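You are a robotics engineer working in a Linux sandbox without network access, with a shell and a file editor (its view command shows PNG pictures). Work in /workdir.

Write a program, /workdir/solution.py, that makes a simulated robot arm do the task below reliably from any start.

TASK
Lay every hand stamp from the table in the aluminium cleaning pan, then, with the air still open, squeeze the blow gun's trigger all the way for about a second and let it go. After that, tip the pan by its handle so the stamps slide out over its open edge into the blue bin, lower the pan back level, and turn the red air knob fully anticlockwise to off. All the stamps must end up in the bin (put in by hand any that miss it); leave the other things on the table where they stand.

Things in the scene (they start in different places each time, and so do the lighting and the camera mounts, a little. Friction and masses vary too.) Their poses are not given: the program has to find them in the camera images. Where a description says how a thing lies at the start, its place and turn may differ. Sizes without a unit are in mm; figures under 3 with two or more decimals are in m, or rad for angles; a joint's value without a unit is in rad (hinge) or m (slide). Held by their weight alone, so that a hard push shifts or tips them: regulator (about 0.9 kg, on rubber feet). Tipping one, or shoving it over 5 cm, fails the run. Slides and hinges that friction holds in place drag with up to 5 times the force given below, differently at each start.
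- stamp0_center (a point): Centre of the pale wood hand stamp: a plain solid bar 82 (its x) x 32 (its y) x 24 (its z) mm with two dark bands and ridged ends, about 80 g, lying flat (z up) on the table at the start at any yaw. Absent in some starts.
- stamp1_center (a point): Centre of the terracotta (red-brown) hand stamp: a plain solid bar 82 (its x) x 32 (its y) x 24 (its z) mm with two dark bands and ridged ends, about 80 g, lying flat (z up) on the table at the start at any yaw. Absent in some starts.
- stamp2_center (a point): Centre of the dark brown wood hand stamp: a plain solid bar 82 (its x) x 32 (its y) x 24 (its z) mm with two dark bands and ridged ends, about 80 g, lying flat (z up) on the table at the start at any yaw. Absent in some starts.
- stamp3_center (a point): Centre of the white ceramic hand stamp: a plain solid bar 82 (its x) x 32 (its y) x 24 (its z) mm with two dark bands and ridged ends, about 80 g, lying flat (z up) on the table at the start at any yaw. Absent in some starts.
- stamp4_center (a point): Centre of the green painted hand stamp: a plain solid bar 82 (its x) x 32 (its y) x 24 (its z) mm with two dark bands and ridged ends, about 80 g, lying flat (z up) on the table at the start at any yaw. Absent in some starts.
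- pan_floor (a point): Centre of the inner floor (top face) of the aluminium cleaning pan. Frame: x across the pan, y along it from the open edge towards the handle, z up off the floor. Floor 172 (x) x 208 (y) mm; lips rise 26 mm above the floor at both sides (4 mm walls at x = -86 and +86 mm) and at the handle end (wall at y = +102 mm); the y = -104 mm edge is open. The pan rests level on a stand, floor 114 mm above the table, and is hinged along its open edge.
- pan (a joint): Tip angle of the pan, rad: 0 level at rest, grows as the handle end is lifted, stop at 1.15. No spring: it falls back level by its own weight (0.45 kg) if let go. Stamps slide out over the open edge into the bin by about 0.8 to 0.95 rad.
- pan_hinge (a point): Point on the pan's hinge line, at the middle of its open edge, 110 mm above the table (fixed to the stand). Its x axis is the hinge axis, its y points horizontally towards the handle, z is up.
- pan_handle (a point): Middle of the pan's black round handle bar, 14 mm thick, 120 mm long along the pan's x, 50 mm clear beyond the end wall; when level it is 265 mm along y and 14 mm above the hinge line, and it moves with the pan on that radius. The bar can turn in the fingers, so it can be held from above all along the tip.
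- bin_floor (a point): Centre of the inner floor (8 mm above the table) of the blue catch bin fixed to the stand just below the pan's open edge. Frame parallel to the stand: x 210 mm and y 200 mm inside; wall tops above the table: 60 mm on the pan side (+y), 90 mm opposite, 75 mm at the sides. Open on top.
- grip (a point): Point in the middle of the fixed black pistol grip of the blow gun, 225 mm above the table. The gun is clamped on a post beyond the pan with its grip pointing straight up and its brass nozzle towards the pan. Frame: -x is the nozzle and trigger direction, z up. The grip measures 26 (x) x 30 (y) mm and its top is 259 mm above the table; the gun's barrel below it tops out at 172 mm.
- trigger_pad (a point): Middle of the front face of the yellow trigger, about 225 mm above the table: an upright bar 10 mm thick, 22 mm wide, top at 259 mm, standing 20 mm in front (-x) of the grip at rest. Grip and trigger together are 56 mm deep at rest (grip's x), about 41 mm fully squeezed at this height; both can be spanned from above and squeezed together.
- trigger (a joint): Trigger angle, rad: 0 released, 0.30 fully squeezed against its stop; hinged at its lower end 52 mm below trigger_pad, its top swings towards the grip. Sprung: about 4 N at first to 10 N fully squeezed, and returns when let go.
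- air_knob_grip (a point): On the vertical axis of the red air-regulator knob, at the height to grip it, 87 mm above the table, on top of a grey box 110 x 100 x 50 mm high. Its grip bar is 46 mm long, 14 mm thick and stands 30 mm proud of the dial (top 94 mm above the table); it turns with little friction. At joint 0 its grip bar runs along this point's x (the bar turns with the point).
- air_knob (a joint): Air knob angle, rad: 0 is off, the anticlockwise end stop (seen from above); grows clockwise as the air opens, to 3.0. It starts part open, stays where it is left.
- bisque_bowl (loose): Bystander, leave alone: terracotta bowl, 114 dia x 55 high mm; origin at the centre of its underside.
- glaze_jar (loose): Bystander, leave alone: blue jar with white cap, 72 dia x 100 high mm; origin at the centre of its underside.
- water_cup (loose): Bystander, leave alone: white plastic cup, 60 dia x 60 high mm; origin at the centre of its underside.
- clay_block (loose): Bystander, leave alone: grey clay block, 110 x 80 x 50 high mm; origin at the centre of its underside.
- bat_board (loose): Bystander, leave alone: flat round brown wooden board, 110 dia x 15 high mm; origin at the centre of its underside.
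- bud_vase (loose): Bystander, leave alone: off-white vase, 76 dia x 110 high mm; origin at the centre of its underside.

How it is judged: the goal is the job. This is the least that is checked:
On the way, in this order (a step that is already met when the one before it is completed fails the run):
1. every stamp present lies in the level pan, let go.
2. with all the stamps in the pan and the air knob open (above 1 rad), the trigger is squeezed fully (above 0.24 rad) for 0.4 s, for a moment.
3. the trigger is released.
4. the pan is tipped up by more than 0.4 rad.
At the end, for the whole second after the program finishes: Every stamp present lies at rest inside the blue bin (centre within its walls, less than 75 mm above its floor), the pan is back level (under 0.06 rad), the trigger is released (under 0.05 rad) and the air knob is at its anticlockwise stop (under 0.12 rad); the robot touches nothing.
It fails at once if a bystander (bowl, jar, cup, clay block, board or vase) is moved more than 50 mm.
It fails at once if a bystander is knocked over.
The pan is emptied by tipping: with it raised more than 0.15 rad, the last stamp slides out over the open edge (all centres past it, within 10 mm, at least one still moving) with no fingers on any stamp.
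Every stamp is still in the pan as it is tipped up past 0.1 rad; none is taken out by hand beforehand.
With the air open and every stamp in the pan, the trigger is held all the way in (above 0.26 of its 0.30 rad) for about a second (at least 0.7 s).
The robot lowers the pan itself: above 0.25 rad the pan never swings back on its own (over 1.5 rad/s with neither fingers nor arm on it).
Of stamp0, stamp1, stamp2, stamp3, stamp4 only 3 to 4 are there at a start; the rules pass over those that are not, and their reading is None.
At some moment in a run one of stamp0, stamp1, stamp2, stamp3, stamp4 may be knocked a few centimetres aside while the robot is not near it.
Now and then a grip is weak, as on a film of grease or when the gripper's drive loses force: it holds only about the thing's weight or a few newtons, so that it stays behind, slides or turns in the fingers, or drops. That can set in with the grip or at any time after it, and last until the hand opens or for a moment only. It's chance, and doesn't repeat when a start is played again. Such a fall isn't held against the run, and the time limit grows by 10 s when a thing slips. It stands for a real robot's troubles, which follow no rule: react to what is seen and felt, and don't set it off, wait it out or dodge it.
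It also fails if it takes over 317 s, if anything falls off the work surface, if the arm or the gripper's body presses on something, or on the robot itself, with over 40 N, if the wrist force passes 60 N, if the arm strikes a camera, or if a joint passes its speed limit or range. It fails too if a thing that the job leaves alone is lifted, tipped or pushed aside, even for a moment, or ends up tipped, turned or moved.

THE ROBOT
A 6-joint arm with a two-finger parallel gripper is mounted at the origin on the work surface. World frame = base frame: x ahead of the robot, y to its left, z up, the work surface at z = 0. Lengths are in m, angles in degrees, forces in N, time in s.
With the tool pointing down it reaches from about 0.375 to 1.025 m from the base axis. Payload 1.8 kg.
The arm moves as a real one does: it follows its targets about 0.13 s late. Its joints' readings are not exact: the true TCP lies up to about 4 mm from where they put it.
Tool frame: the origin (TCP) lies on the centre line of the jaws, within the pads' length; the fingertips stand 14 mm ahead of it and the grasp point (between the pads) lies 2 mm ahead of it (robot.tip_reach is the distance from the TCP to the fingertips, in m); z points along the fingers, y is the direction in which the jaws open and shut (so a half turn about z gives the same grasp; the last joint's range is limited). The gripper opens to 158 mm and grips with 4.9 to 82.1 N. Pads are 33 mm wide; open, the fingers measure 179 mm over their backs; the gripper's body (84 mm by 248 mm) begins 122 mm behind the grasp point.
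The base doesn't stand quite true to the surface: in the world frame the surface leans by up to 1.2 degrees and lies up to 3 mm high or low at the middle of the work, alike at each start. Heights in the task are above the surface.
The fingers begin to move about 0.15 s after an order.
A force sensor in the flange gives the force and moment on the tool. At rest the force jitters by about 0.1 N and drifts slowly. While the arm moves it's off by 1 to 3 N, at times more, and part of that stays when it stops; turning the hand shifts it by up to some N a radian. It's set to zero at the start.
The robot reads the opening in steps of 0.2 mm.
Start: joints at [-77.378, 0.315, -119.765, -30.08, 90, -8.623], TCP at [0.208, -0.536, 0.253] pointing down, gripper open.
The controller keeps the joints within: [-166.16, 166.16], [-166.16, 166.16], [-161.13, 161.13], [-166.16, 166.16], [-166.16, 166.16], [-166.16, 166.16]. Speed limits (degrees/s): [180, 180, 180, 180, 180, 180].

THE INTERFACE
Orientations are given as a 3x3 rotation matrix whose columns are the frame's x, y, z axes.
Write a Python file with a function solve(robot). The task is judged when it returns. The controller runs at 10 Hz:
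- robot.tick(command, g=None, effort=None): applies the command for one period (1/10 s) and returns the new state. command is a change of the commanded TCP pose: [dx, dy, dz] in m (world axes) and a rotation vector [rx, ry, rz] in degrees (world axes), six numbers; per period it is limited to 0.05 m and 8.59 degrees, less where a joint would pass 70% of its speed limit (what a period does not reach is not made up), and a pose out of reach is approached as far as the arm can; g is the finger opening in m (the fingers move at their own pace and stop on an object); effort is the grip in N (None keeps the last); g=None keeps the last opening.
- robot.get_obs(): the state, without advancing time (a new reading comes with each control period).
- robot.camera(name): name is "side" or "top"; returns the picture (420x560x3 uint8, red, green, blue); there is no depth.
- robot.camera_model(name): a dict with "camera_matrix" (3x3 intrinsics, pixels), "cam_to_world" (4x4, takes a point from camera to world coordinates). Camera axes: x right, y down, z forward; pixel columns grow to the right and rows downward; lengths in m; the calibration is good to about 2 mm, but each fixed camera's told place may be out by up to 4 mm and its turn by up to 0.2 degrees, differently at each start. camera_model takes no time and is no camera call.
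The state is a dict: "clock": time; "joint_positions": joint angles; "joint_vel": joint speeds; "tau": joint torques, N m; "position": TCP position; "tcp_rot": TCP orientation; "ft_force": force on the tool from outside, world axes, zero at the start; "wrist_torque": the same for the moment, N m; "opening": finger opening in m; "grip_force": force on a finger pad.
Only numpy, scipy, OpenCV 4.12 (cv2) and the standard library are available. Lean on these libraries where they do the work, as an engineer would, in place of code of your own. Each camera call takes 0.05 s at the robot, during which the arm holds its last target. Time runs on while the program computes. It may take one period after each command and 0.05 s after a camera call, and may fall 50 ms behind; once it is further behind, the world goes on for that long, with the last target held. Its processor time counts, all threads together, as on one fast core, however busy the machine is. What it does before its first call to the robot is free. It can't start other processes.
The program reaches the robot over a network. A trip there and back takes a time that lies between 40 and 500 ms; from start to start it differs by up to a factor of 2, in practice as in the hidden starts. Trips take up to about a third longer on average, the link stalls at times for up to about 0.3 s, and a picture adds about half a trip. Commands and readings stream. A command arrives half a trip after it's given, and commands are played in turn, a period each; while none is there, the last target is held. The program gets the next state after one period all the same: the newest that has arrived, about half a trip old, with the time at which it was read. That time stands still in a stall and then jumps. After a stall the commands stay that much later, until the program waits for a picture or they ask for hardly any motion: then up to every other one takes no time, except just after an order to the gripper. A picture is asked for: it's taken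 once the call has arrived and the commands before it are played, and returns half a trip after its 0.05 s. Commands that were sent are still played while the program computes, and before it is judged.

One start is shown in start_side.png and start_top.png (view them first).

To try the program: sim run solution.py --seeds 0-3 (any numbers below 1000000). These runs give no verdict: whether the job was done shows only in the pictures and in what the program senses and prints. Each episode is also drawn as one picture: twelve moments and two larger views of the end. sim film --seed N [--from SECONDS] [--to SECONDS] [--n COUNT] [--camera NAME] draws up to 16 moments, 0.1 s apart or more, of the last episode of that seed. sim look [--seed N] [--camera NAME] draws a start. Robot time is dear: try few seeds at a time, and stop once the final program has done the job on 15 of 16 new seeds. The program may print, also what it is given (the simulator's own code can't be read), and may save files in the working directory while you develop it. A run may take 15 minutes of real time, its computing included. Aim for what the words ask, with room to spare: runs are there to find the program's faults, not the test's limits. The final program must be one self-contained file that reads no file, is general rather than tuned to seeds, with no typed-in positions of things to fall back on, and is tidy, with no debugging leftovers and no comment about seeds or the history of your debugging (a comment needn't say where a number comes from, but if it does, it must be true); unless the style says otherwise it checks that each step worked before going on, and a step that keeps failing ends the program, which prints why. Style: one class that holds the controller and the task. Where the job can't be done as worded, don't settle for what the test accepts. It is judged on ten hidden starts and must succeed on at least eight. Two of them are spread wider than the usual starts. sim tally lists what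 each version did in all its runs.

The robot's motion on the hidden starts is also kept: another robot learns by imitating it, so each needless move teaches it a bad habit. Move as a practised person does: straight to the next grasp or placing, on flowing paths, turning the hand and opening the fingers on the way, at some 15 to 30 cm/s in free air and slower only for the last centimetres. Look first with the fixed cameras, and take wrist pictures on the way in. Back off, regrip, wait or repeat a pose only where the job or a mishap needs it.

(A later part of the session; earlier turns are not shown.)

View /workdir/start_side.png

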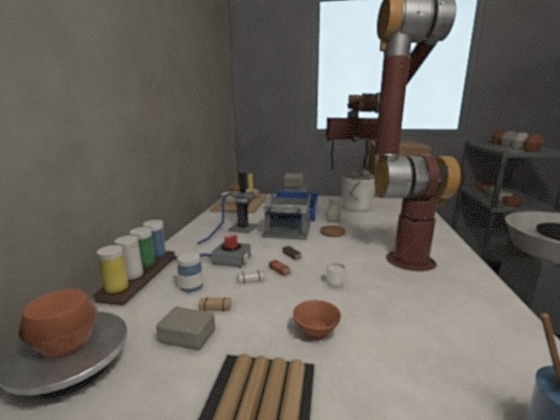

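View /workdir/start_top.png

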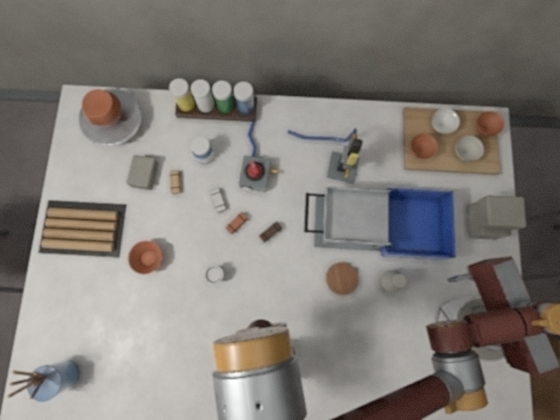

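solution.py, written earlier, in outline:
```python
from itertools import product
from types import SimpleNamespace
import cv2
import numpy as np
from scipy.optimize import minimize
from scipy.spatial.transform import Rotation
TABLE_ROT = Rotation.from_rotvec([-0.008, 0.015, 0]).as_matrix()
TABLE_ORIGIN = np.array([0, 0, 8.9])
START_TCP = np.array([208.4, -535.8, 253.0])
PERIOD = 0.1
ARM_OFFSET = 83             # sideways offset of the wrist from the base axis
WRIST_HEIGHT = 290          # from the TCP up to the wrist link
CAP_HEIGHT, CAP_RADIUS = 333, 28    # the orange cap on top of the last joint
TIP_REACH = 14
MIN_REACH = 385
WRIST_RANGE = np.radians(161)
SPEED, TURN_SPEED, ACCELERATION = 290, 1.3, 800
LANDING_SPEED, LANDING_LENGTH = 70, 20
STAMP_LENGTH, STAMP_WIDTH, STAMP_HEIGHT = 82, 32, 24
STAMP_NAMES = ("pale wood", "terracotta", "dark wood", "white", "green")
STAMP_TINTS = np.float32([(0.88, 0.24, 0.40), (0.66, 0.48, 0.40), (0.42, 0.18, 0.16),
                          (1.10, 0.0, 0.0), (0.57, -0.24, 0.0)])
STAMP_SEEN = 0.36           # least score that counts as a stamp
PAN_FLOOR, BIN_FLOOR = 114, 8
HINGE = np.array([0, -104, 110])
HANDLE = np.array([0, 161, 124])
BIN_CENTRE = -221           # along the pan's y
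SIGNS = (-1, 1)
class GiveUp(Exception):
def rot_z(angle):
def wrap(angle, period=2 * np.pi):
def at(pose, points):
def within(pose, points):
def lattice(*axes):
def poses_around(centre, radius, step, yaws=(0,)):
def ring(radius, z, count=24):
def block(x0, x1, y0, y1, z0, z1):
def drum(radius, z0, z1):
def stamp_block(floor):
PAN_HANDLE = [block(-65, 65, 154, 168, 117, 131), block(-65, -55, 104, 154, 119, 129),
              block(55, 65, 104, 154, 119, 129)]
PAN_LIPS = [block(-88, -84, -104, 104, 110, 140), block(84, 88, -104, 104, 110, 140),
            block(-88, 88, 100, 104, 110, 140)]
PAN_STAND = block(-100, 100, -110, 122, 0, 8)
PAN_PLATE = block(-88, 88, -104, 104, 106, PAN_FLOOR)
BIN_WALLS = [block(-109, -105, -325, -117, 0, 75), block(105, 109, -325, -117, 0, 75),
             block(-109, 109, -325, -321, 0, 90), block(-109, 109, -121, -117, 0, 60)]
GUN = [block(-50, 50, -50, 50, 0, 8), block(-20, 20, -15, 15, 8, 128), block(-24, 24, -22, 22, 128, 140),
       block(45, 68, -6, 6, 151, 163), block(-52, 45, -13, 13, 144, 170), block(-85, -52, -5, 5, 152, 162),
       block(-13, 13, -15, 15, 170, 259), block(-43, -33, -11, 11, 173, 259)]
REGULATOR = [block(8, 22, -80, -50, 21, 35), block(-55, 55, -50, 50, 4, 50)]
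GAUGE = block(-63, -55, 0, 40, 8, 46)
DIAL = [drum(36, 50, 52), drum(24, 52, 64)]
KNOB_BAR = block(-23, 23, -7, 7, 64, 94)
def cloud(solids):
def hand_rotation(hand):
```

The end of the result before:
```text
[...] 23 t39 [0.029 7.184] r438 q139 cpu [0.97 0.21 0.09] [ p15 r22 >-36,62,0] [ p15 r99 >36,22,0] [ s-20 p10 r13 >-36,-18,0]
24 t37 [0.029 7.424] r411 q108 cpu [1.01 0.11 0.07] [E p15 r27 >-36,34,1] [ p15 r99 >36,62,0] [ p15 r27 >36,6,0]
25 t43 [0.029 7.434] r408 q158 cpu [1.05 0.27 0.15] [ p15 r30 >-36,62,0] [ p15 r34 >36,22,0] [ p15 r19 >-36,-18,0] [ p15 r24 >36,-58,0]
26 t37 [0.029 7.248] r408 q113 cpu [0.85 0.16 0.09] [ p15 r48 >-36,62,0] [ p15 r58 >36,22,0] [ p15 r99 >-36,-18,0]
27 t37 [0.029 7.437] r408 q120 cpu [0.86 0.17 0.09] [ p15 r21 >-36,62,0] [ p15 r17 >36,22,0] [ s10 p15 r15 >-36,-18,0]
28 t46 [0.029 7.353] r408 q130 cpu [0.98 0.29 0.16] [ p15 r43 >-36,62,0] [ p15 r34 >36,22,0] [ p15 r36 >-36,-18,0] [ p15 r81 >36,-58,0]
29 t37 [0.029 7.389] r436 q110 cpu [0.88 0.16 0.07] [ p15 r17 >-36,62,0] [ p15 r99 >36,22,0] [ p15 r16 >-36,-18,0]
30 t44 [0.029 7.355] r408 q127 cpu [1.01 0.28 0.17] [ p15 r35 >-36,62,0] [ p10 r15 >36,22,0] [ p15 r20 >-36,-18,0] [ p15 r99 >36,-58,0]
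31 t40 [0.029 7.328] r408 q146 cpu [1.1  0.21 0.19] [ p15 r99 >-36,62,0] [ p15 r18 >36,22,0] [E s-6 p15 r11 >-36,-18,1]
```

```bash
cd /workdir; cat > show.py <<'E'
import pickle,sys,numpy as np,glob,os
import solution as S
np.set_printoptions(precision=1,suppress=True,linewidth=200,floatmode='fixed')
f=sys.argv[1]; f=max(glob.glob('logs/*'),key=os.path.getmtime) if f=='last' else f'logs/l_{f}.pkl'
log,pics,d=pickle.load(open(f,'rb'));print(f,'reg yaw %.2f knob %.2f'%(d['regulator'][2],d['knob'][2]))
for h,sh,g,e,o,ph,c in log:
    if any(k in ph for k in sys.argv[2].split(',')) and not any(k in ph for k in sys.argv[3:]):
        p=(1000*o['position']-S.TABLE_ORIGIN)@S.TABLE_ROT-sh
        print('%.2f'%o['clock'],ph[-22:].ljust(22),h[:3],'%.2f'%h[3],p-h[:3],'g%.0f %.1f gf%.1f'%(g*1e3,o['opening']*1e3,o['grip_force']),o['ft_force'],'%.3f'%o['wrist_torque'][2])
E
sim run trial.py --seeds 0; python3 show.py last squeeze,tip_pan,shut travel
```

```text
seed 0: ran (45.18 s, 0.52 s of it while the program computed)
  peaks (forces smoothed over 0.04 s; joint_speed as a share of its limit): {'wrist_N': 12.47, 'joint_speed': 0.55}
  printed:
    /workdir/logs/l_1800396.pkl
    
    t0.2 pick green [533.6 -10.4   2.1] turn 3.1 off [0 0] h 21 tilt 0.0 play 15 room 12.9; like 0.98; w 32.0
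    t7.8 pick pale wood [507.  204.9   1.2] turn 0.0 off [0 0] h 21 tilt 0.0 play 15 room 39.6; like 0.90; w 32.0
    t14.1 pick dark wood [345.5 304.4   0.8] turn 0.0 off [0 0] h 21 tilt 0.0 play 15 room 50.2; like 0.94; w 32.0done
    shifts [[-3.7, -3.0], [-3.0, -3.7], [-1.9, -4.5], [-3.3, -5.2]]
seed 0 drawn, picture: /workdir/pics/film_35_0.png
1 run
logs/l_1800396.pkl reg yaw -0.31 knob 1.22
23.59 squeeze_trigger/step   [ 662.5 -235.4  232.0] -1.55 [-1.9 -3.4 11.3] g78 96.1 gf0.0 [ 4.1 -1.1 -0.2] -0.006
23.69 squeeze_trigger/step   [ 662.5 -235.4  232.0] -1.55 [-1.0 -2.1  5.1] g68 96.1 gf0.0 [ 1.2 -1.6  0.3] -0.002
23.79 r/settle/wait_for/step [ 662.5 -235.4  232.0] -1.55 [-0.9 -0.9  0.3] g68 96.1 gf0.0 [ 3.1 -0.5 -0.7] 0.009
23.89 squeeze_trigger/step   [ 662.5 -235.4  232.0] -1.55 [-0.4 -0.4 -0.5] g59 87.7 gf0.0 [ 2.9 -1.0 -1.2] -0.011
23.99 squeeze_trigger/step   [ 662.5 -235.4  232.0] -1.55 [ 0.3 -0.3  0.2] g50 73.1 gf0.0 [ 2.6 -0.8 -0.5] -0.005
24.06 squeeze_trigger/step   [ 662.5 -235.4  232.0] -1.55 [-0.6 -0.5 -0.2] g41 69.3 gf2.0 [-2.1  0.2  1.6] -0.090
24.06 squeeze_trigger/step   [ 662.5 -235.4  232.0] -1.55 [-0.6 -0.5 -0.2] g32 69.3 gf2.0 [-2.1  0.2  1.6] -0.090
24.06 squeeze_trigger/step   [ 662.5 -235.4  232.0] -1.55 [-0.6 -0.5 -0.2] g30 69.3 gf2.0 [-2.1  0.2  1.6] -0.090
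24.38 squeeze_trigger/step   [ 662.5 -235.4  232.0] -1.55 [-1.3 -1.1 -0.5] g30 45.6 gf4.8 [-6.1  0.2  4.8] -0.138
24.49 squeeze_trigger/step   [ 662.5 -235.4  232.0] -1.55 [ 0.3 -0.9 -0.5] g30 41.6 gf17.2 [ 7.5 -4.3 -5.3] -0.301
24.59 squeeze_trigger/step   [ 662.7 -235.4  232.0] -1.55 [ 0.1 -1.0 -0.5] g30 41.6 gf16.9 [ 5.1 -3.6 -2.2] -0.270
24.68 squeeze_trigger/step   [ 662.7 -235.3  232.0] -1.55 [ 0.1 -1.0 -0.5] g30 41.6 gf16.9 [ 5.3 -3.8 -3.5] -0.270
24.78 squeeze_trigger/step   [ 662.8 -235.3  232.0] -1.55 [-0.0 -1.0 -0.5] g30 41.6 gf16.9 [ 4.5 -3.9 -3.3] -0.271
24.88 squeeze_trigger/step   [ 662.8 -235.3  232.0] -1.55 [-0.1 -1.0 -0.5] g30 41.6 gf16.9 [ 5.0 -3.9 -2.9] -0.276
24.99 squeeze_trigger/step   [ 662.9 -235.3  232.0] -1.55 [-0.1 -0.9 -0.5] g30 41.6 gf16.9 [ 4.5 -4.3 -3.2] -0.277
25.09 squeeze_trigger/step   [ 662.9 -235.3  232.0] -1.55 [-0.2 -1.0 -0.5] g30 41.6 gf16.9 [ 4.6 -4.1 -3.5] -0.265
25.19 squeeze_trigger/step   [ 663.0 -235.3  232.0] -1.55 [-0.2 -1.0 -0.5] g30 41.6 gf16.9 [ 4.7 -4.1 -3.2] -0.277
25.29 squeeze_trigger/step   [ 663.0 -235.3  232.0] -1.55 [-0.3 -0.9 -0.6] g30 41.6 gf16.9 [ 4.7 -4.4 -2.8] -0.284
25.39 squeeze_trigger/step   [ 663.1 -235.3  232.0] -1.55 [-0.3 -1.0 -0.5] g30 41.6 gf16.9 [ 4.5 -4.5 -3.2] -0.271
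25.49 squeeze_trigger/step   [ 663.1 -235.3  232.0] -1.55 [-0.3 -1.0 -0.5] g30 41.6 gf16.8 [ 4.8 -4.8 -3.4] -0.293
25.59 /open_to/wait_for/step [ 663.1 -235.3  232.0] -1.55 [-0.3 -0.9 -0.5] g84 41.6 gf16.8 [ 4.6 -5.5 -2.9] -0.318
25.69 /open_to/wait_for/step [ 663.1 -235.3  232.0] -1.55 [-0.3 -1.0 -0.5] g84 41.6 gf16.7 [ 3.1 -5.2 -1.4] -0.318
25.78 /open_to/wait_for/step [ 663.1 -235.3  232.0] -1.55 [-0.3 -1.0 -0.6] g84 41.6 gf16.7 [ 2.8 -4.9 -0.8] -0.319
25.78 /open_to/wait_for/step [ 663.1 -235.3  232.0] -1.55 [-0.3 -1.0 -0.6] g84 41.6 gf16.7 [ 2.8 -4.9 -0.8] -0.319
25.99 /open_to/wait_for/step [ 663.1 -235.3  232.0] -1.55 [ 0.9  2.8 -1.2] g84 81.0 gf0.0 [ 2.6 -1.9 -0.2] -0.002
28.19 tip_pan/step           [493.5 -86.2 116.0] -0.12 [ 4.0 -0.5 19.7] g24 44.0 gf0.0 [-9.7 -3.7 -0.3] 0.069
28.29 n/settle/wait_for/step [493.5 -86.2 116.0] -0.12 [ 4.3 -0.6 12.1] g24 44.0 gf0.0 [-9.1 -2.8  0.5] 0.073
28.39 n/settle/wait_for/step [493.5 -86.2 116.0] -0.12 [1.8 0.3 4.0] g24 44.0 gf0.0 [-9.2 -2.8 -1.0] 0.069
28.42 n/settle/wait_for/step [493.5 -86.2 116.0] -0.12 [1.3 0.3 2.7] g24 44.0 gf0.0 [-10.4  -3.0  -0.4] 0.066
28.42 n/settle/wait_for/step [493.5 -86.2 116.0] -0.12 [1.3 0.3 2.7] g24 44.0 gf0.0 [-10.4  -3.0  -0.4] 0.066
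28.69 n/settle/wait_for/step [493.5 -86.2 116.0] -0.12 [0.8 0.3 0.4] g24 24.4 gf0.0 [-9.0 -2.9 -0.2] 0.074
28.79 for_grip/wait_for/step [493.5 -86.2 116.0] -0.12 [0.5 0.3 0.0] g0 24.1 gf0.0 [-9.0 -2.7 -0.0] 0.059
28.89 for_grip/wait_for/step [493.5 -86.2 116.0] -0.12 [ 0.3  0.3 -0.2] g0 23.9 gf0.0 [-8.9 -3.0  0.0] 0.061
28.98 for_grip/wait_for/step [493.5 -86.2 116.0] -0.12 [ 0.2  0.3 -0.3] g0 23.9 gf0.0 [-9.2 -2.5 -0.2] 0.059
29.08 for_grip/wait_for/step [493.5 -86.2 116.0] -0.12 [ 0.1  0.4 -0.5] g0 21.7 gf0.0 [-9.3 -3.0  0.2] 0.066
29.19 for_grip/wait_for/step [493.5 -86.2 116.0] -0.12 [ 0.2  0.7 -0.4] g0 13.1 gf15.0 [-9.3 -2.8  0.1] 0.054
29.29 tip_pan/swing_pan/step [493.5 -86.2 117.1] -0.12 [ 0.2  0.7 -1.5] g0 13.1 gf15.0 [-8.9 -2.9  0.1] 0.053
29.38 tip_pan/swing_pan/step [493.4 -86.4 120.3] -0.12 [ 0.2  0.9 -4.8] g0 13.1 gf15.0 [-9.0 -2.7  0.1] 0.043
29.48 tip_pan/swing_pan/step [493.4 -86.9 125.7] -0.12 [  0.3   1.4 -10.1] g0 13.1 gf15.0 [-8.9 -2.3  0.3] 0.036
29.59 tip_pan/swing_pan/step [493.3 -87.6 133.0] -0.12 [  0.4   2.1 -17.4] g0 13.1 gf15.0 [-9.2 -2.1  0.4] 0.030
29.69 tip_pan/swing_pan/step [493.1 -88.8 142.2] -0.12 [  0.4   3.3 -26.0] g0 13.1 gf15.1 [-2.4 -4.2 -5.9] 0.062
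29.79 tip_pan/swing_pan/step [492.9 -90.7 153.1] -0.12 [  0.5   4.9 -32.2] g0 13.1 gf15.1 [-1.6 -4.0 -5.1] 0.069
29.88 tip_pan/swing_pan/step [492.6 -93.4 165.4] -0.12 [  0.7   7.2 -38.7] g0 13.1 gf15.1 [-1.1 -5.6 -5.7] 0.108
29.99 tip_pan/swing_pan/step [492.2 -97.1 178.9] -0.12 [  1.0   9.8 -43.5] g0 12.9 gf15.2 [-0.7 -4.7 -6.3] 0.099
30.09 tip_pan/swing_pan/step [ 491.6 -101.9  193.3] -0.12 [  1.4  13.1 -47.9] g0 12.9 gf15.2 [-0.9 -6.1 -5.5] 0.115
30.15 tip_pan/swing_pan/step [ 490.9 -107.9  208.3] -0.12 [  2.0  17.9 -56.3] g0 12.9 gf15.3 [-1.7 -6.0 -5.1] 0.097
30.15 tip_pan/swing_pan/step [ 490.1 -115.1  223.4] -0.12 [  2.8  25.1 -71.4] g0 12.9 gf15.3 [-1.7 -6.0 -5.1] 0.097
30.39 tip_pan/swing_pan/step [ 489.1 -123.5  238.4] -0.12 [  2.6  25.1 -55.0] g0 12.7 gf15.3 [-0.1 -5.5 -6.5] 0.084
30.49 tip_pan/swing_pan/step [ 488.0 -132.8  252.9] -0.12 [  2.9  29.2 -55.3] g0 12.7 gf15.3 [-1.0 -4.6 -5.6] 0.090
30.59 tip_pan/swing_pan/step [ 486.8 -143.0  266.7] -0.12 [  3.0  33.2 -54.7] g0 12.7 gf15.3 [-1.4 -4.6 -5.6] 0.040
30.69 tip_pan/swing_pan/step [ 485.6 -153.8  279.5] -0.12 [  3.2  36.7 -52.9] g0 12.7 gf15.3 [-4.2 -3.4 -4.2] -0.002
30.78 tip_pan/swing_pan/step [ 484.3 -164.9  291.1] -0.12 [  3.4  40.2 -51.3] g0 12.7 gf15.1 [-5.5 -0.9 -2.8] 0.013
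30.89 tip_pan/swing_pan/step [ 483.0 -176.0  301.5] -0.12 [  3.5  41.4 -46.8] g0 12.7 gf15.3 [-7.2 -1.3 -1.8] -0.008
30.99 tip_pan/swing_pan/step [ 481.8 -186.7  310.4] -0.12 [  3.4  42.2 -42.9] g0 12.7 gf15.2 [-8.4  0.3  0.1] 0.001
31.09 tip_pan/swing_pan/step [ 480.6 -196.7  318.0] -0.12 [  3.4  42.2 -38.7] g0 12.7 gf15.2 [-9.6  1.5  0.8] -0.021
31.19 tip_pan/swing_pan/step [ 479.5 -205.8  324.2] -0.12 [  3.3  40.5 -33.8] g0 12.7 gf15.1 [-12.1   3.4   2.9] -0.047
31.29 tip_pan/swing_pan/step [ 478.6 -213.5  329.2] -0.12 [  3.1  37.4 -29.0] g0 12.7 gf15.1 [-13.4   5.2   1.8] -0.006
31.39 tip_pan/swing_pan/step [ 477.9 -219.8  333.0] -0.12 [  2.8  33.3 -24.3] g0 12.7 gf15.0 [-14.5   4.6   6.0] -0.055
31.49 tip_pan/swing_pan/step [ 477.4 -224.4  335.8] -0.12 [  2.4  28.0 -19.8] g0 12.7 gf15.0 [-13.7   2.9   5.2] -0.043
31.59 tip_pan/swing_pan/step [ 477.0 -227.1  337.5] -0.12 [  1.6  21.4 -15.1] g0 12.7 gf15.1 [-10.6   0.3   1.8] 0.007
31.69 tip_pan/swing_pan/step [ 476.9 -228.1  338.0] -0.12 [  0.6  13.9 -10.2] g0 12.7 gf15.4 [-5.5 -2.7 -5.2] 0.017
31.79 tip_pan/wait_for/step  [ 476.9 -228.1  338.0] -0.12 [-0.4  6.7 -5.7] g0 12.7 gf15.4 [-4.2 -5.8 -7.2] 0.043
31.82 tip_pan/wait_for/step  [ 476.9 -228.1  338.0] -0.12 [-0.5  5.5 -5.1] g0 12.7 gf15.5 [-3.5 -6.1 -7.1] 0.093
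31.82 tip_pan/wait_for/step  [ 476.9 -228.1  338.0] -0.12 [-0.5  5.5 -5.1] g0 12.7 gf15.5 [-3.5 -6.1 -7.1] 0.093
32.09 tip_pan/wait_for/step  [ 476.9 -228.1  338.0] -0.12 [-1.2  0.8 -2.5] g0 12.7 gf15.4 [-3.6 -5.2 -7.8] 0.067
32.18 tip_pan/wait_for/step  [ 476.9 -228.1  338.0] -0.12 [-1.2  0.7 -2.5] g0 12.7 gf15.4 [-3.5 -5.5 -7.4] 0.053
32.29 tip_pan/wait_for/step  [ 476.9 -228.1  338.0] -0.12 [-1.2  0.8 -2.5] g0 12.7 gf15.4 [-3.6 -5.3 -7.6] 0.056
32.39 tip_pan/swing_pan/step [ 477.0 -227.2  337.3] -0.12 [-1.3 -0.1 -1.8] g0 12.7 gf15.4 [-3.6 -5.1 -7.4] 0.050
32.49 tip_pan/swing_pan/step [ 477.4 -224.4  335.7] -0.12 [-1.6 -2.9 -0.2] g0 12.7 gf15.4 [-3.6 -5.2 -7.7] 0.074
32.58 tip_pan/swing_pan/step [ 477.9 -219.9  332.9] -0.12 [-2.1 -7.5  2.6] g0 12.7 gf15.4 [-3.6 -5.3 -7.4] 0.059
32.69 tip_pan/swing_pan/step [ 478.6 -213.6  329.1] -0.12 [ -2.9 -13.8   6.4] g0 12.7 gf15.4 [-4.3 -5.5 -7.5] 0.066
32.79 tip_pan/swing_pan/step [ 479.5 -205.9  324.0] -0.12 [ -3.6 -20.3  10.9] g0 12.7 gf15.3 [-4.4 -6.5 -4.2] 0.134
32.88 tip_pan/swing_pan/step [ 480.6 -196.9  317.7] -0.12 [ -4.1 -25.3  14.9] g0 12.7 gf15.0 [-9.9 -1.5  2.4] 0.110
32.99 tip_pan/swing_pan/step [ 481.7 -186.8  310.2] -0.12 [ -4.1 -26.9  17.4] g0 12.7 gf14.8 [-15.6   2.9   8.5] 0.089
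33.09 tip_pan/swing_pan/step [ 483.0 -175.9  301.4] -0.12 [ -4.3 -29.0  20.4] g0 12.7 gf15.0 [-14.8   4.1   8.2] 0.080
33.19 tip_pan/swing_pan/step [ 484.3 -164.7  291.3] -0.12 [ -4.5 -30.7  23.6] g0 12.7 gf15.1 [-13.8   3.7   8.2] 0.065
33.29 tip_pan/swing_pan/step [ 485.6 -153.4  279.8] -0.12 [ -4.5 -31.7  27.0] g0 12.7 gf15.0 [-12.2   3.4   5.5] 0.074
33.39 tip_pan/swing_pan/step [ 486.9 -142.5  267.2] -0.12 [ -4.7 -33.0  31.4] g0 12.7 gf15.0 [-10.7  -1.5   1.6] 0.092
33.49 tip_pan/swing_pan/step [ 488.1 -132.3  253.3] -0.12 [ -4.7 -32.8  35.8] g0 12.7 gf15.0 [-9.7 -3.2 -0.4] 0.085
33.59 tip_pan/swing_pan/step [ 489.2 -123.0  238.8] -0.12 [ -4.3 -29.9  37.9] g0 12.7 gf15.0 [-7.8 -3.4 -0.7] 0.063
33.69 tip_pan/swing_pan/step [ 490.1 -114.7  223.8] -0.12 [ -3.9 -27.6  39.9] g0 12.7 gf15.0 [-9.3 -2.6 -0.2] 0.081
33.78 tip_pan/swing_pan/step [ 491.0 -107.5  208.6] -0.12 [ -3.6 -25.4  42.2] g0 12.7 gf15.0 [-9.2 -3.5  0.2] 0.083
33.89 tip_pan/swing_pan/step [ 491.7 -101.6  193.7] -0.12 [ -3.1 -21.3  41.2] g0 12.7 gf15.0 [-9.6 -3.4  1.0] 0.076
33.99 tip_pan/swing_pan/step [492.2 -96.8 179.3] -0.12 [ -2.6 -17.9  40.5] g0 12.7 gf15.0 [-9.6 -2.6  0.0] 0.066
34.09 tip_pan/swing_pan/step [492.7 -93.1 165.7] -0.12 [ -2.2 -14.6  38.8] g0 12.4 gf15.0 [-9.8 -1.6  0.7] 0.057
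34.19 tip_pan/swing_pan/step [493.0 -90.4 153.4] -0.12 [ -1.8 -11.4  36.3] g0 12.4 gf15.0 [-10.8  -1.9  -1.4] 0.067
34.29 tip_pan/swing_pan/step [493.2 -88.5 142.5] -0.12 [-1.5 -8.6 32.9] g0 12.4 gf15.0 [-10.5  -0.8  -0.8] 0.046
34.39 tip_pan/swing_pan/step [493.3 -87.3 133.3] -0.12 [-1.2 -6.1 28.9] g0 12.4 gf15.0 [-11.3  -0.9  -1.3] 0.053
34.39 tip_pan/swing_pan/step [493.4 -86.5 126.0] -0.12 [-1.3 -6.9 36.2] g0 12.4 gf15.0 [-11.3  -0.9  -1.3] 0.053
34.58 tip_pan/swing_pan/step [493.5 -86.1 120.7] -0.12 [-0.8 -2.8 19.9] g0 12.4 gf15.0 [-10.1  -0.4  -1.7] 0.060
34.69 tip_pan/swing_pan/step [493.5 -85.9 117.4] -0.12 [-0.7 -2.0 16.0] g0 12.4 gf15.0 [-12.0   0.4   0.4] 0.038
34.79 tip_pan/swing_pan/step [493.5 -85.8 116.3] -0.12 [-0.6 -1.2 11.1] g0 12.4 gf15.0 [-10.7   0.8  -1.1] 0.059
34.89 n/settle/wait_for/step [493.5 -85.8 116.3] -0.12 [-0.5 -0.6  5.3] g0 12.4 gf15.0 [-11.2   1.5  -1.4] 0.056
34.99 n/settle/wait_for/step [493.5 -85.8 116.3] -0.12 [-0.4 -0.3  1.5] g0 12.4 gf15.0 [-11.1   0.7  -2.2] 0.050
35.09 n/settle/wait_for/step [493.5 -85.8 116.3] -0.12 [-0.4 -0.1 -0.3] g0 12.4 gf15.0 [-11.0   0.2  -1.7] 0.046
35.18 /open_to/wait_for/step [493.5 -85.8 116.3] -0.12 [-0.4 -0.1 -0.7] g40 12.4 gf15.0 [-12.3   0.8  -1.7] 0.047
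35.29 /open_to/wait_for/step [493.5 -85.8 116.3] -0.12 [-0.4 -0.1 -0.7] g40 12.4 gf15.0 [-12.7   0.7  -1.6] 0.051
35.39 /open_to/wait_for/step [493.5 -85.8 116.3] -0.12 [ 0.7 -1.6  0.4] g40 18.9 gf0.0 [-9.4 -3.1 -1.6] 0.063
35.49 /open_to/wait_for/step [493.5 -85.8 116.3] -0.12 [ 1.5 -1.4  1.0] g40 36.8 gf0.0 [-9.1 -3.1 -0.2] 0.069
37.89 shut_air/step          [634.5 113.0  85.0] -1.92 [ 1.6 -0.2  6.8] g22 42.1 gf0.0 [ 5.8 -3.4  0.7] 0.005
37.99 r/settle/wait_for/step [634.5 113.0  85.0] -1.92 [ 0.8 -0.2  1.5] g22 42.1 gf0.0 [ 5.7 -2.7 -1.1] 0.009
38.08 r/settle/wait_for/step [634.5 113.0  85.0] -1.92 [ 0.1 -0.2 -0.3] g22 37.0 gf0.0 [ 4.8 -3.0 -0.7] 0.004
38.19 for_grip/wait_for/step [634.5 113.0  85.0] -1.92 [ 0.9 -0.1  0.4] g8 23.7 gf0.0 [ 5.9 -4.0  0.1] 0.006
38.29 for_grip/wait_for/step [634.5 113.0  85.0] -1.92 [ 0.6 -0.2  0.1] g8 22.2 gf0.0 [ 6.0 -3.1 -0.5] 0.007
38.39 for_grip/wait_for/step [634.5 113.0  85.0] -1.92 [ 0.5 -0.4 -0.0] g8 15.8 gf3.2 [10.2 -4.1 -4.1] 0.168
38.49 shut_air/wait_for/step [634.5 113.0  85.0] -1.92 [ 0.6 -0.6  0.0] g8 14.1 gf5.0 [ 6.1 -3.9 -0.8] 0.007
38.59 shut_air/wait_for/step [634.5 113.0  85.0] -1.92 [ 0.6 -0.6  0.1] g8 14.1 gf5.0 [ 7.1 -4.5 -1.4] 0.021
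38.69 shut_air/wait_for/step [634.5 113.0  85.0] -1.92 [ 0.6 -0.6  0.0] g8 14.1 gf5.0 [ 6.3 -4.2 -0.9] 0.038
38.79 shut_air/step          [634.5 113.0  85.0] -1.82 [ 0.6 -0.6  0.1] g8 14.1 gf5.0 [ 7.2 -4.7 -0.7] 0.029
38.81 shut_air/step          [634.5 113.0  85.0] -1.72 [ 0.6 -0.6  0.1] g8 14.1 gf5.0 [ 7.1 -4.3 -0.9] 0.026
38.99 shut_air/step          [634.5 113.0  85.0] -1.62 [ 0.6 -0.6  0.1] g8 14.1 gf5.0 [ 6.7 -3.1 -0.5] -0.073
39.09 shut_air/step          [634.5 113.0  85.0] -1.52 [ 0.6 -0.6  0.1] g8 14.1 gf5.0 [ 6.5 -2.3 -0.6] -0.088
39.18 shut_air/step          [634.5 113.0  85.0] -1.42 [ 0.6 -0.6  0.1] g8 14.1 gf5.0 [ 4.8 -2.7 -0.7] -0.107
39.29 shut_air/step          [634.5 113.0  85.0] -1.32 [ 0.6 -0.5  0.1] g8 14.1 gf5.0 [ 5.2 -2.5 -0.8] -0.109
39.38 shut_air/step          [634.5 113.0  85.0] -1.22 [ 0.6 -0.5  0.1] g8 14.1 gf5.0 [ 4.8 -1.9 -0.3] -0.097
39.49 shut_air/step          [634.5 113.0  85.0] -1.12 [ 0.6 -0.4  0.0] g8 14.1 gf5.0 [ 3.0 -1.1 -0.9] -0.097
39.59 shut_air/step          [634.5 113.0  85.0] -1.02 [ 0.6 -0.4  0.1] g8 14.1 gf5.0 [ 2.9 -0.9 -0.3] -0.106
39.69 shut_air/step          [634.5 113.0  85.0] -0.92 [ 0.6 -0.3  0.1] g8 14.1 gf5.0 [ 2.9 -0.6 -0.7] -0.104
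39.79 shut_air/step          [634.5 113.0  85.0] -0.82 [ 0.6 -0.3  0.1] g8 14.1 gf5.0 [ 0.0 -0.6 -0.7] -0.090
39.89 shut_air/step          [634.5 113.0  85.0] -0.74 [ 0.6 -0.2  0.1] g8 14.1 gf5.0 [ 0.2 -1.0 -0.1] -0.106
39.98 shut_air/step          [634.5 113.0  85.0] -0.67 [ 0.6 -0.2  0.1] g8 14.1 gf5.0 [-0.9  0.4 -1.1] -0.096
40.09 shut_air/step          [634.5 113.0  85.0] -0.62 [ 0.5 -0.1  0.0] g8 14.1 gf5.0 [-2.5 -0.5 -1.0] -0.078
40.19 shut_air/step          [634.5 113.0  85.0] -0.58 [ 0.6 -0.0  0.0] g8 14.1 gf5.0 [-1.9 -0.4 -0.3] -0.078
40.29 shut_air/step          [634.5 113.0  85.0] -0.54 [0.5 0.0 0.1] g8 14.1 gf5.0 [-3.5  0.4 -0.8] -0.083
40.39 shut_air/step          [634.5 113.0  85.0] -0.52 [0.6 0.1 0.1] g8 14.1 gf5.0 [-4.2 -0.4 -0.6] -0.066
40.49 shut_air/step          [634.5 113.0  85.0] -0.49 [0.5 0.1 0.0] g8 14.1 gf5.0 [-3.3 -0.8 -0.8] -0.057
40.59 shut_air/step          [634.5 113.0  85.0] -0.47 [0.6 0.1 0.0] g8 14.1 gf5.0 [-4.0 -0.6 -0.8] -0.075
40.69 shut_air/step          [634.5 113.0  85.0] -0.45 [0.6 0.2 0.1] g8 14.1 gf5.0 [-4.3 -1.2 -0.2] -0.056
40.79 shut_air/step          [634.5 113.0  85.0] -0.43 [0.6 0.1 0.1] g8 14.1 gf5.0 [-4.6 -0.7 -1.0] -0.048
40.89 shut_air/step          [634.5 113.0  85.0] -0.41 [0.6 0.2 0.1] g8 14.1 gf5.0 [-5.2 -0.5 -0.6] -0.053
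40.99 shut_air/step          [634.5 113.0  85.0] -0.39 [0.6 0.1 0.1] g8 14.1 gf5.0 [-5.9 -1.5  0.8] -0.053
41.09 shut_air/step          [634.5 113.0  85.0] -0.37 [0.6 0.2 0.0] g8 14.1 gf5.0 [-6.8 -1.8  2.6] -0.061
41.19 shut_air/step          [634.5 113.0  85.0] -0.35 [0.6 0.2 0.0] g8 14.1 gf5.0 [-6.5 -1.6  1.9] -0.062
41.29 shut_air/step          [634.5 113.0  85.0] -0.33 [0.6 0.2 0.0] g8 14.1 gf5.0 [-6.0 -1.6  2.5] -0.058
41.39 shut_air/step          [634.5 113.0  85.0] -0.31 [0.6 0.2 0.0] g8 14.1 gf5.0 [-5.8 -1.3  2.4] -0.039
41.49 shut_air/step          [634.5 113.0  85.0] -0.29 [0.6 0.3 0.0] g8 14.1 gf5.0 [-6.2 -1.0  1.6] -0.045
41.59 shut_air/step          [634.5 113.0  85.0] -0.27 [0.6 0.3 0.1] g8 14.1 gf5.0 [-6.1 -1.5  1.8] -0.108
41.69 shut_air/step          [634.5 113.0  85.0] -0.25 [0.6 0.3 0.0] g8 14.6 gf5.1 [-6.8 -1.2  2.4] -0.161
41.79 shut_air/step          [634.5 113.0  85.0] -0.23 [ 0.5  0.3 -0.0] g8 15.1 gf5.2 [-7.2 -1.3  2.8] -0.169
41.89 shut_air/step          [634.5 113.0  85.0] -0.21 [ 0.4  0.2 -0.1] g8 15.5 gf5.3 [-7.6 -1.1  2.8] -0.172
41.99 shut_air/step          [634.5 113.0  85.0] -0.19 [ 0.5  0.2 -0.0] g8 16.0 gf5.3 [-6.7 -1.4  2.5] -0.177
42.09 shut_air/step          [634.5 113.0  85.0] -0.17 [ 0.4  0.1 -0.1] g8 16.5 gf5.5 [-7.2 -1.8  2.2] -0.183
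42.19 shut_air/step          [634.5 113.0  85.0] -0.15 [ 0.4 -0.0 -0.1] g8 16.7 gf5.5 [-7.2 -1.8  2.6] -0.191
42.29 shut_air/step          [634.5 113.0  85.0] -0.13 [ 0.3 -0.1 -0.2] g8 17.0 gf5.6 [-8.2 -2.4  3.4] -0.184
42.39 shut_air/step          [634.5 113.0  85.0] -0.11 [ 0.4 -0.1 -0.2] g8 17.7 gf5.6 [-9.0 -2.1  4.7] -0.172
42.49 shut_air/step          [634.5 113.0  85.0] -0.09 [ 0.4 -0.2 -0.3] g8 18.4 gf5.8 [-8.9 -2.7  4.5] -0.189
42.59 /open_to/wait_for/step [634.5 113.0  85.0] -0.09 [ 0.4 -0.1 -0.3] g40 18.9 gf5.9 [-7.6 -2.6  3.8] -0.204
42.69 /open_to/wait_for/step [634.5 113.0  85.0] -0.09 [ 0.2 -0.2 -0.4] g40 19.1 gf6.0 [-7.9 -2.5  4.7] -0.183
42.79 /open_to/wait_for/step [634.5 113.0  85.0] -0.09 [ 0.2 -0.2 -0.4] g40 19.6 gf6.2 [-7.8 -2.8  4.1] -0.211
42.89 /open_to/wait_for/step [634.5 113.0  85.0] -0.09 [-2.0 -0.4 -2.4] g40 31.3 gf0.0 [-9.5 -2.6 -1.2] 0.060
42.99 /open_to/wait_for/step [634.5 113.0  85.0] -0.09 [-2.4 -0.5 -2.7] g40 39.0 gf0.0 [-9.1 -2.8 -0.2] 0.079
```

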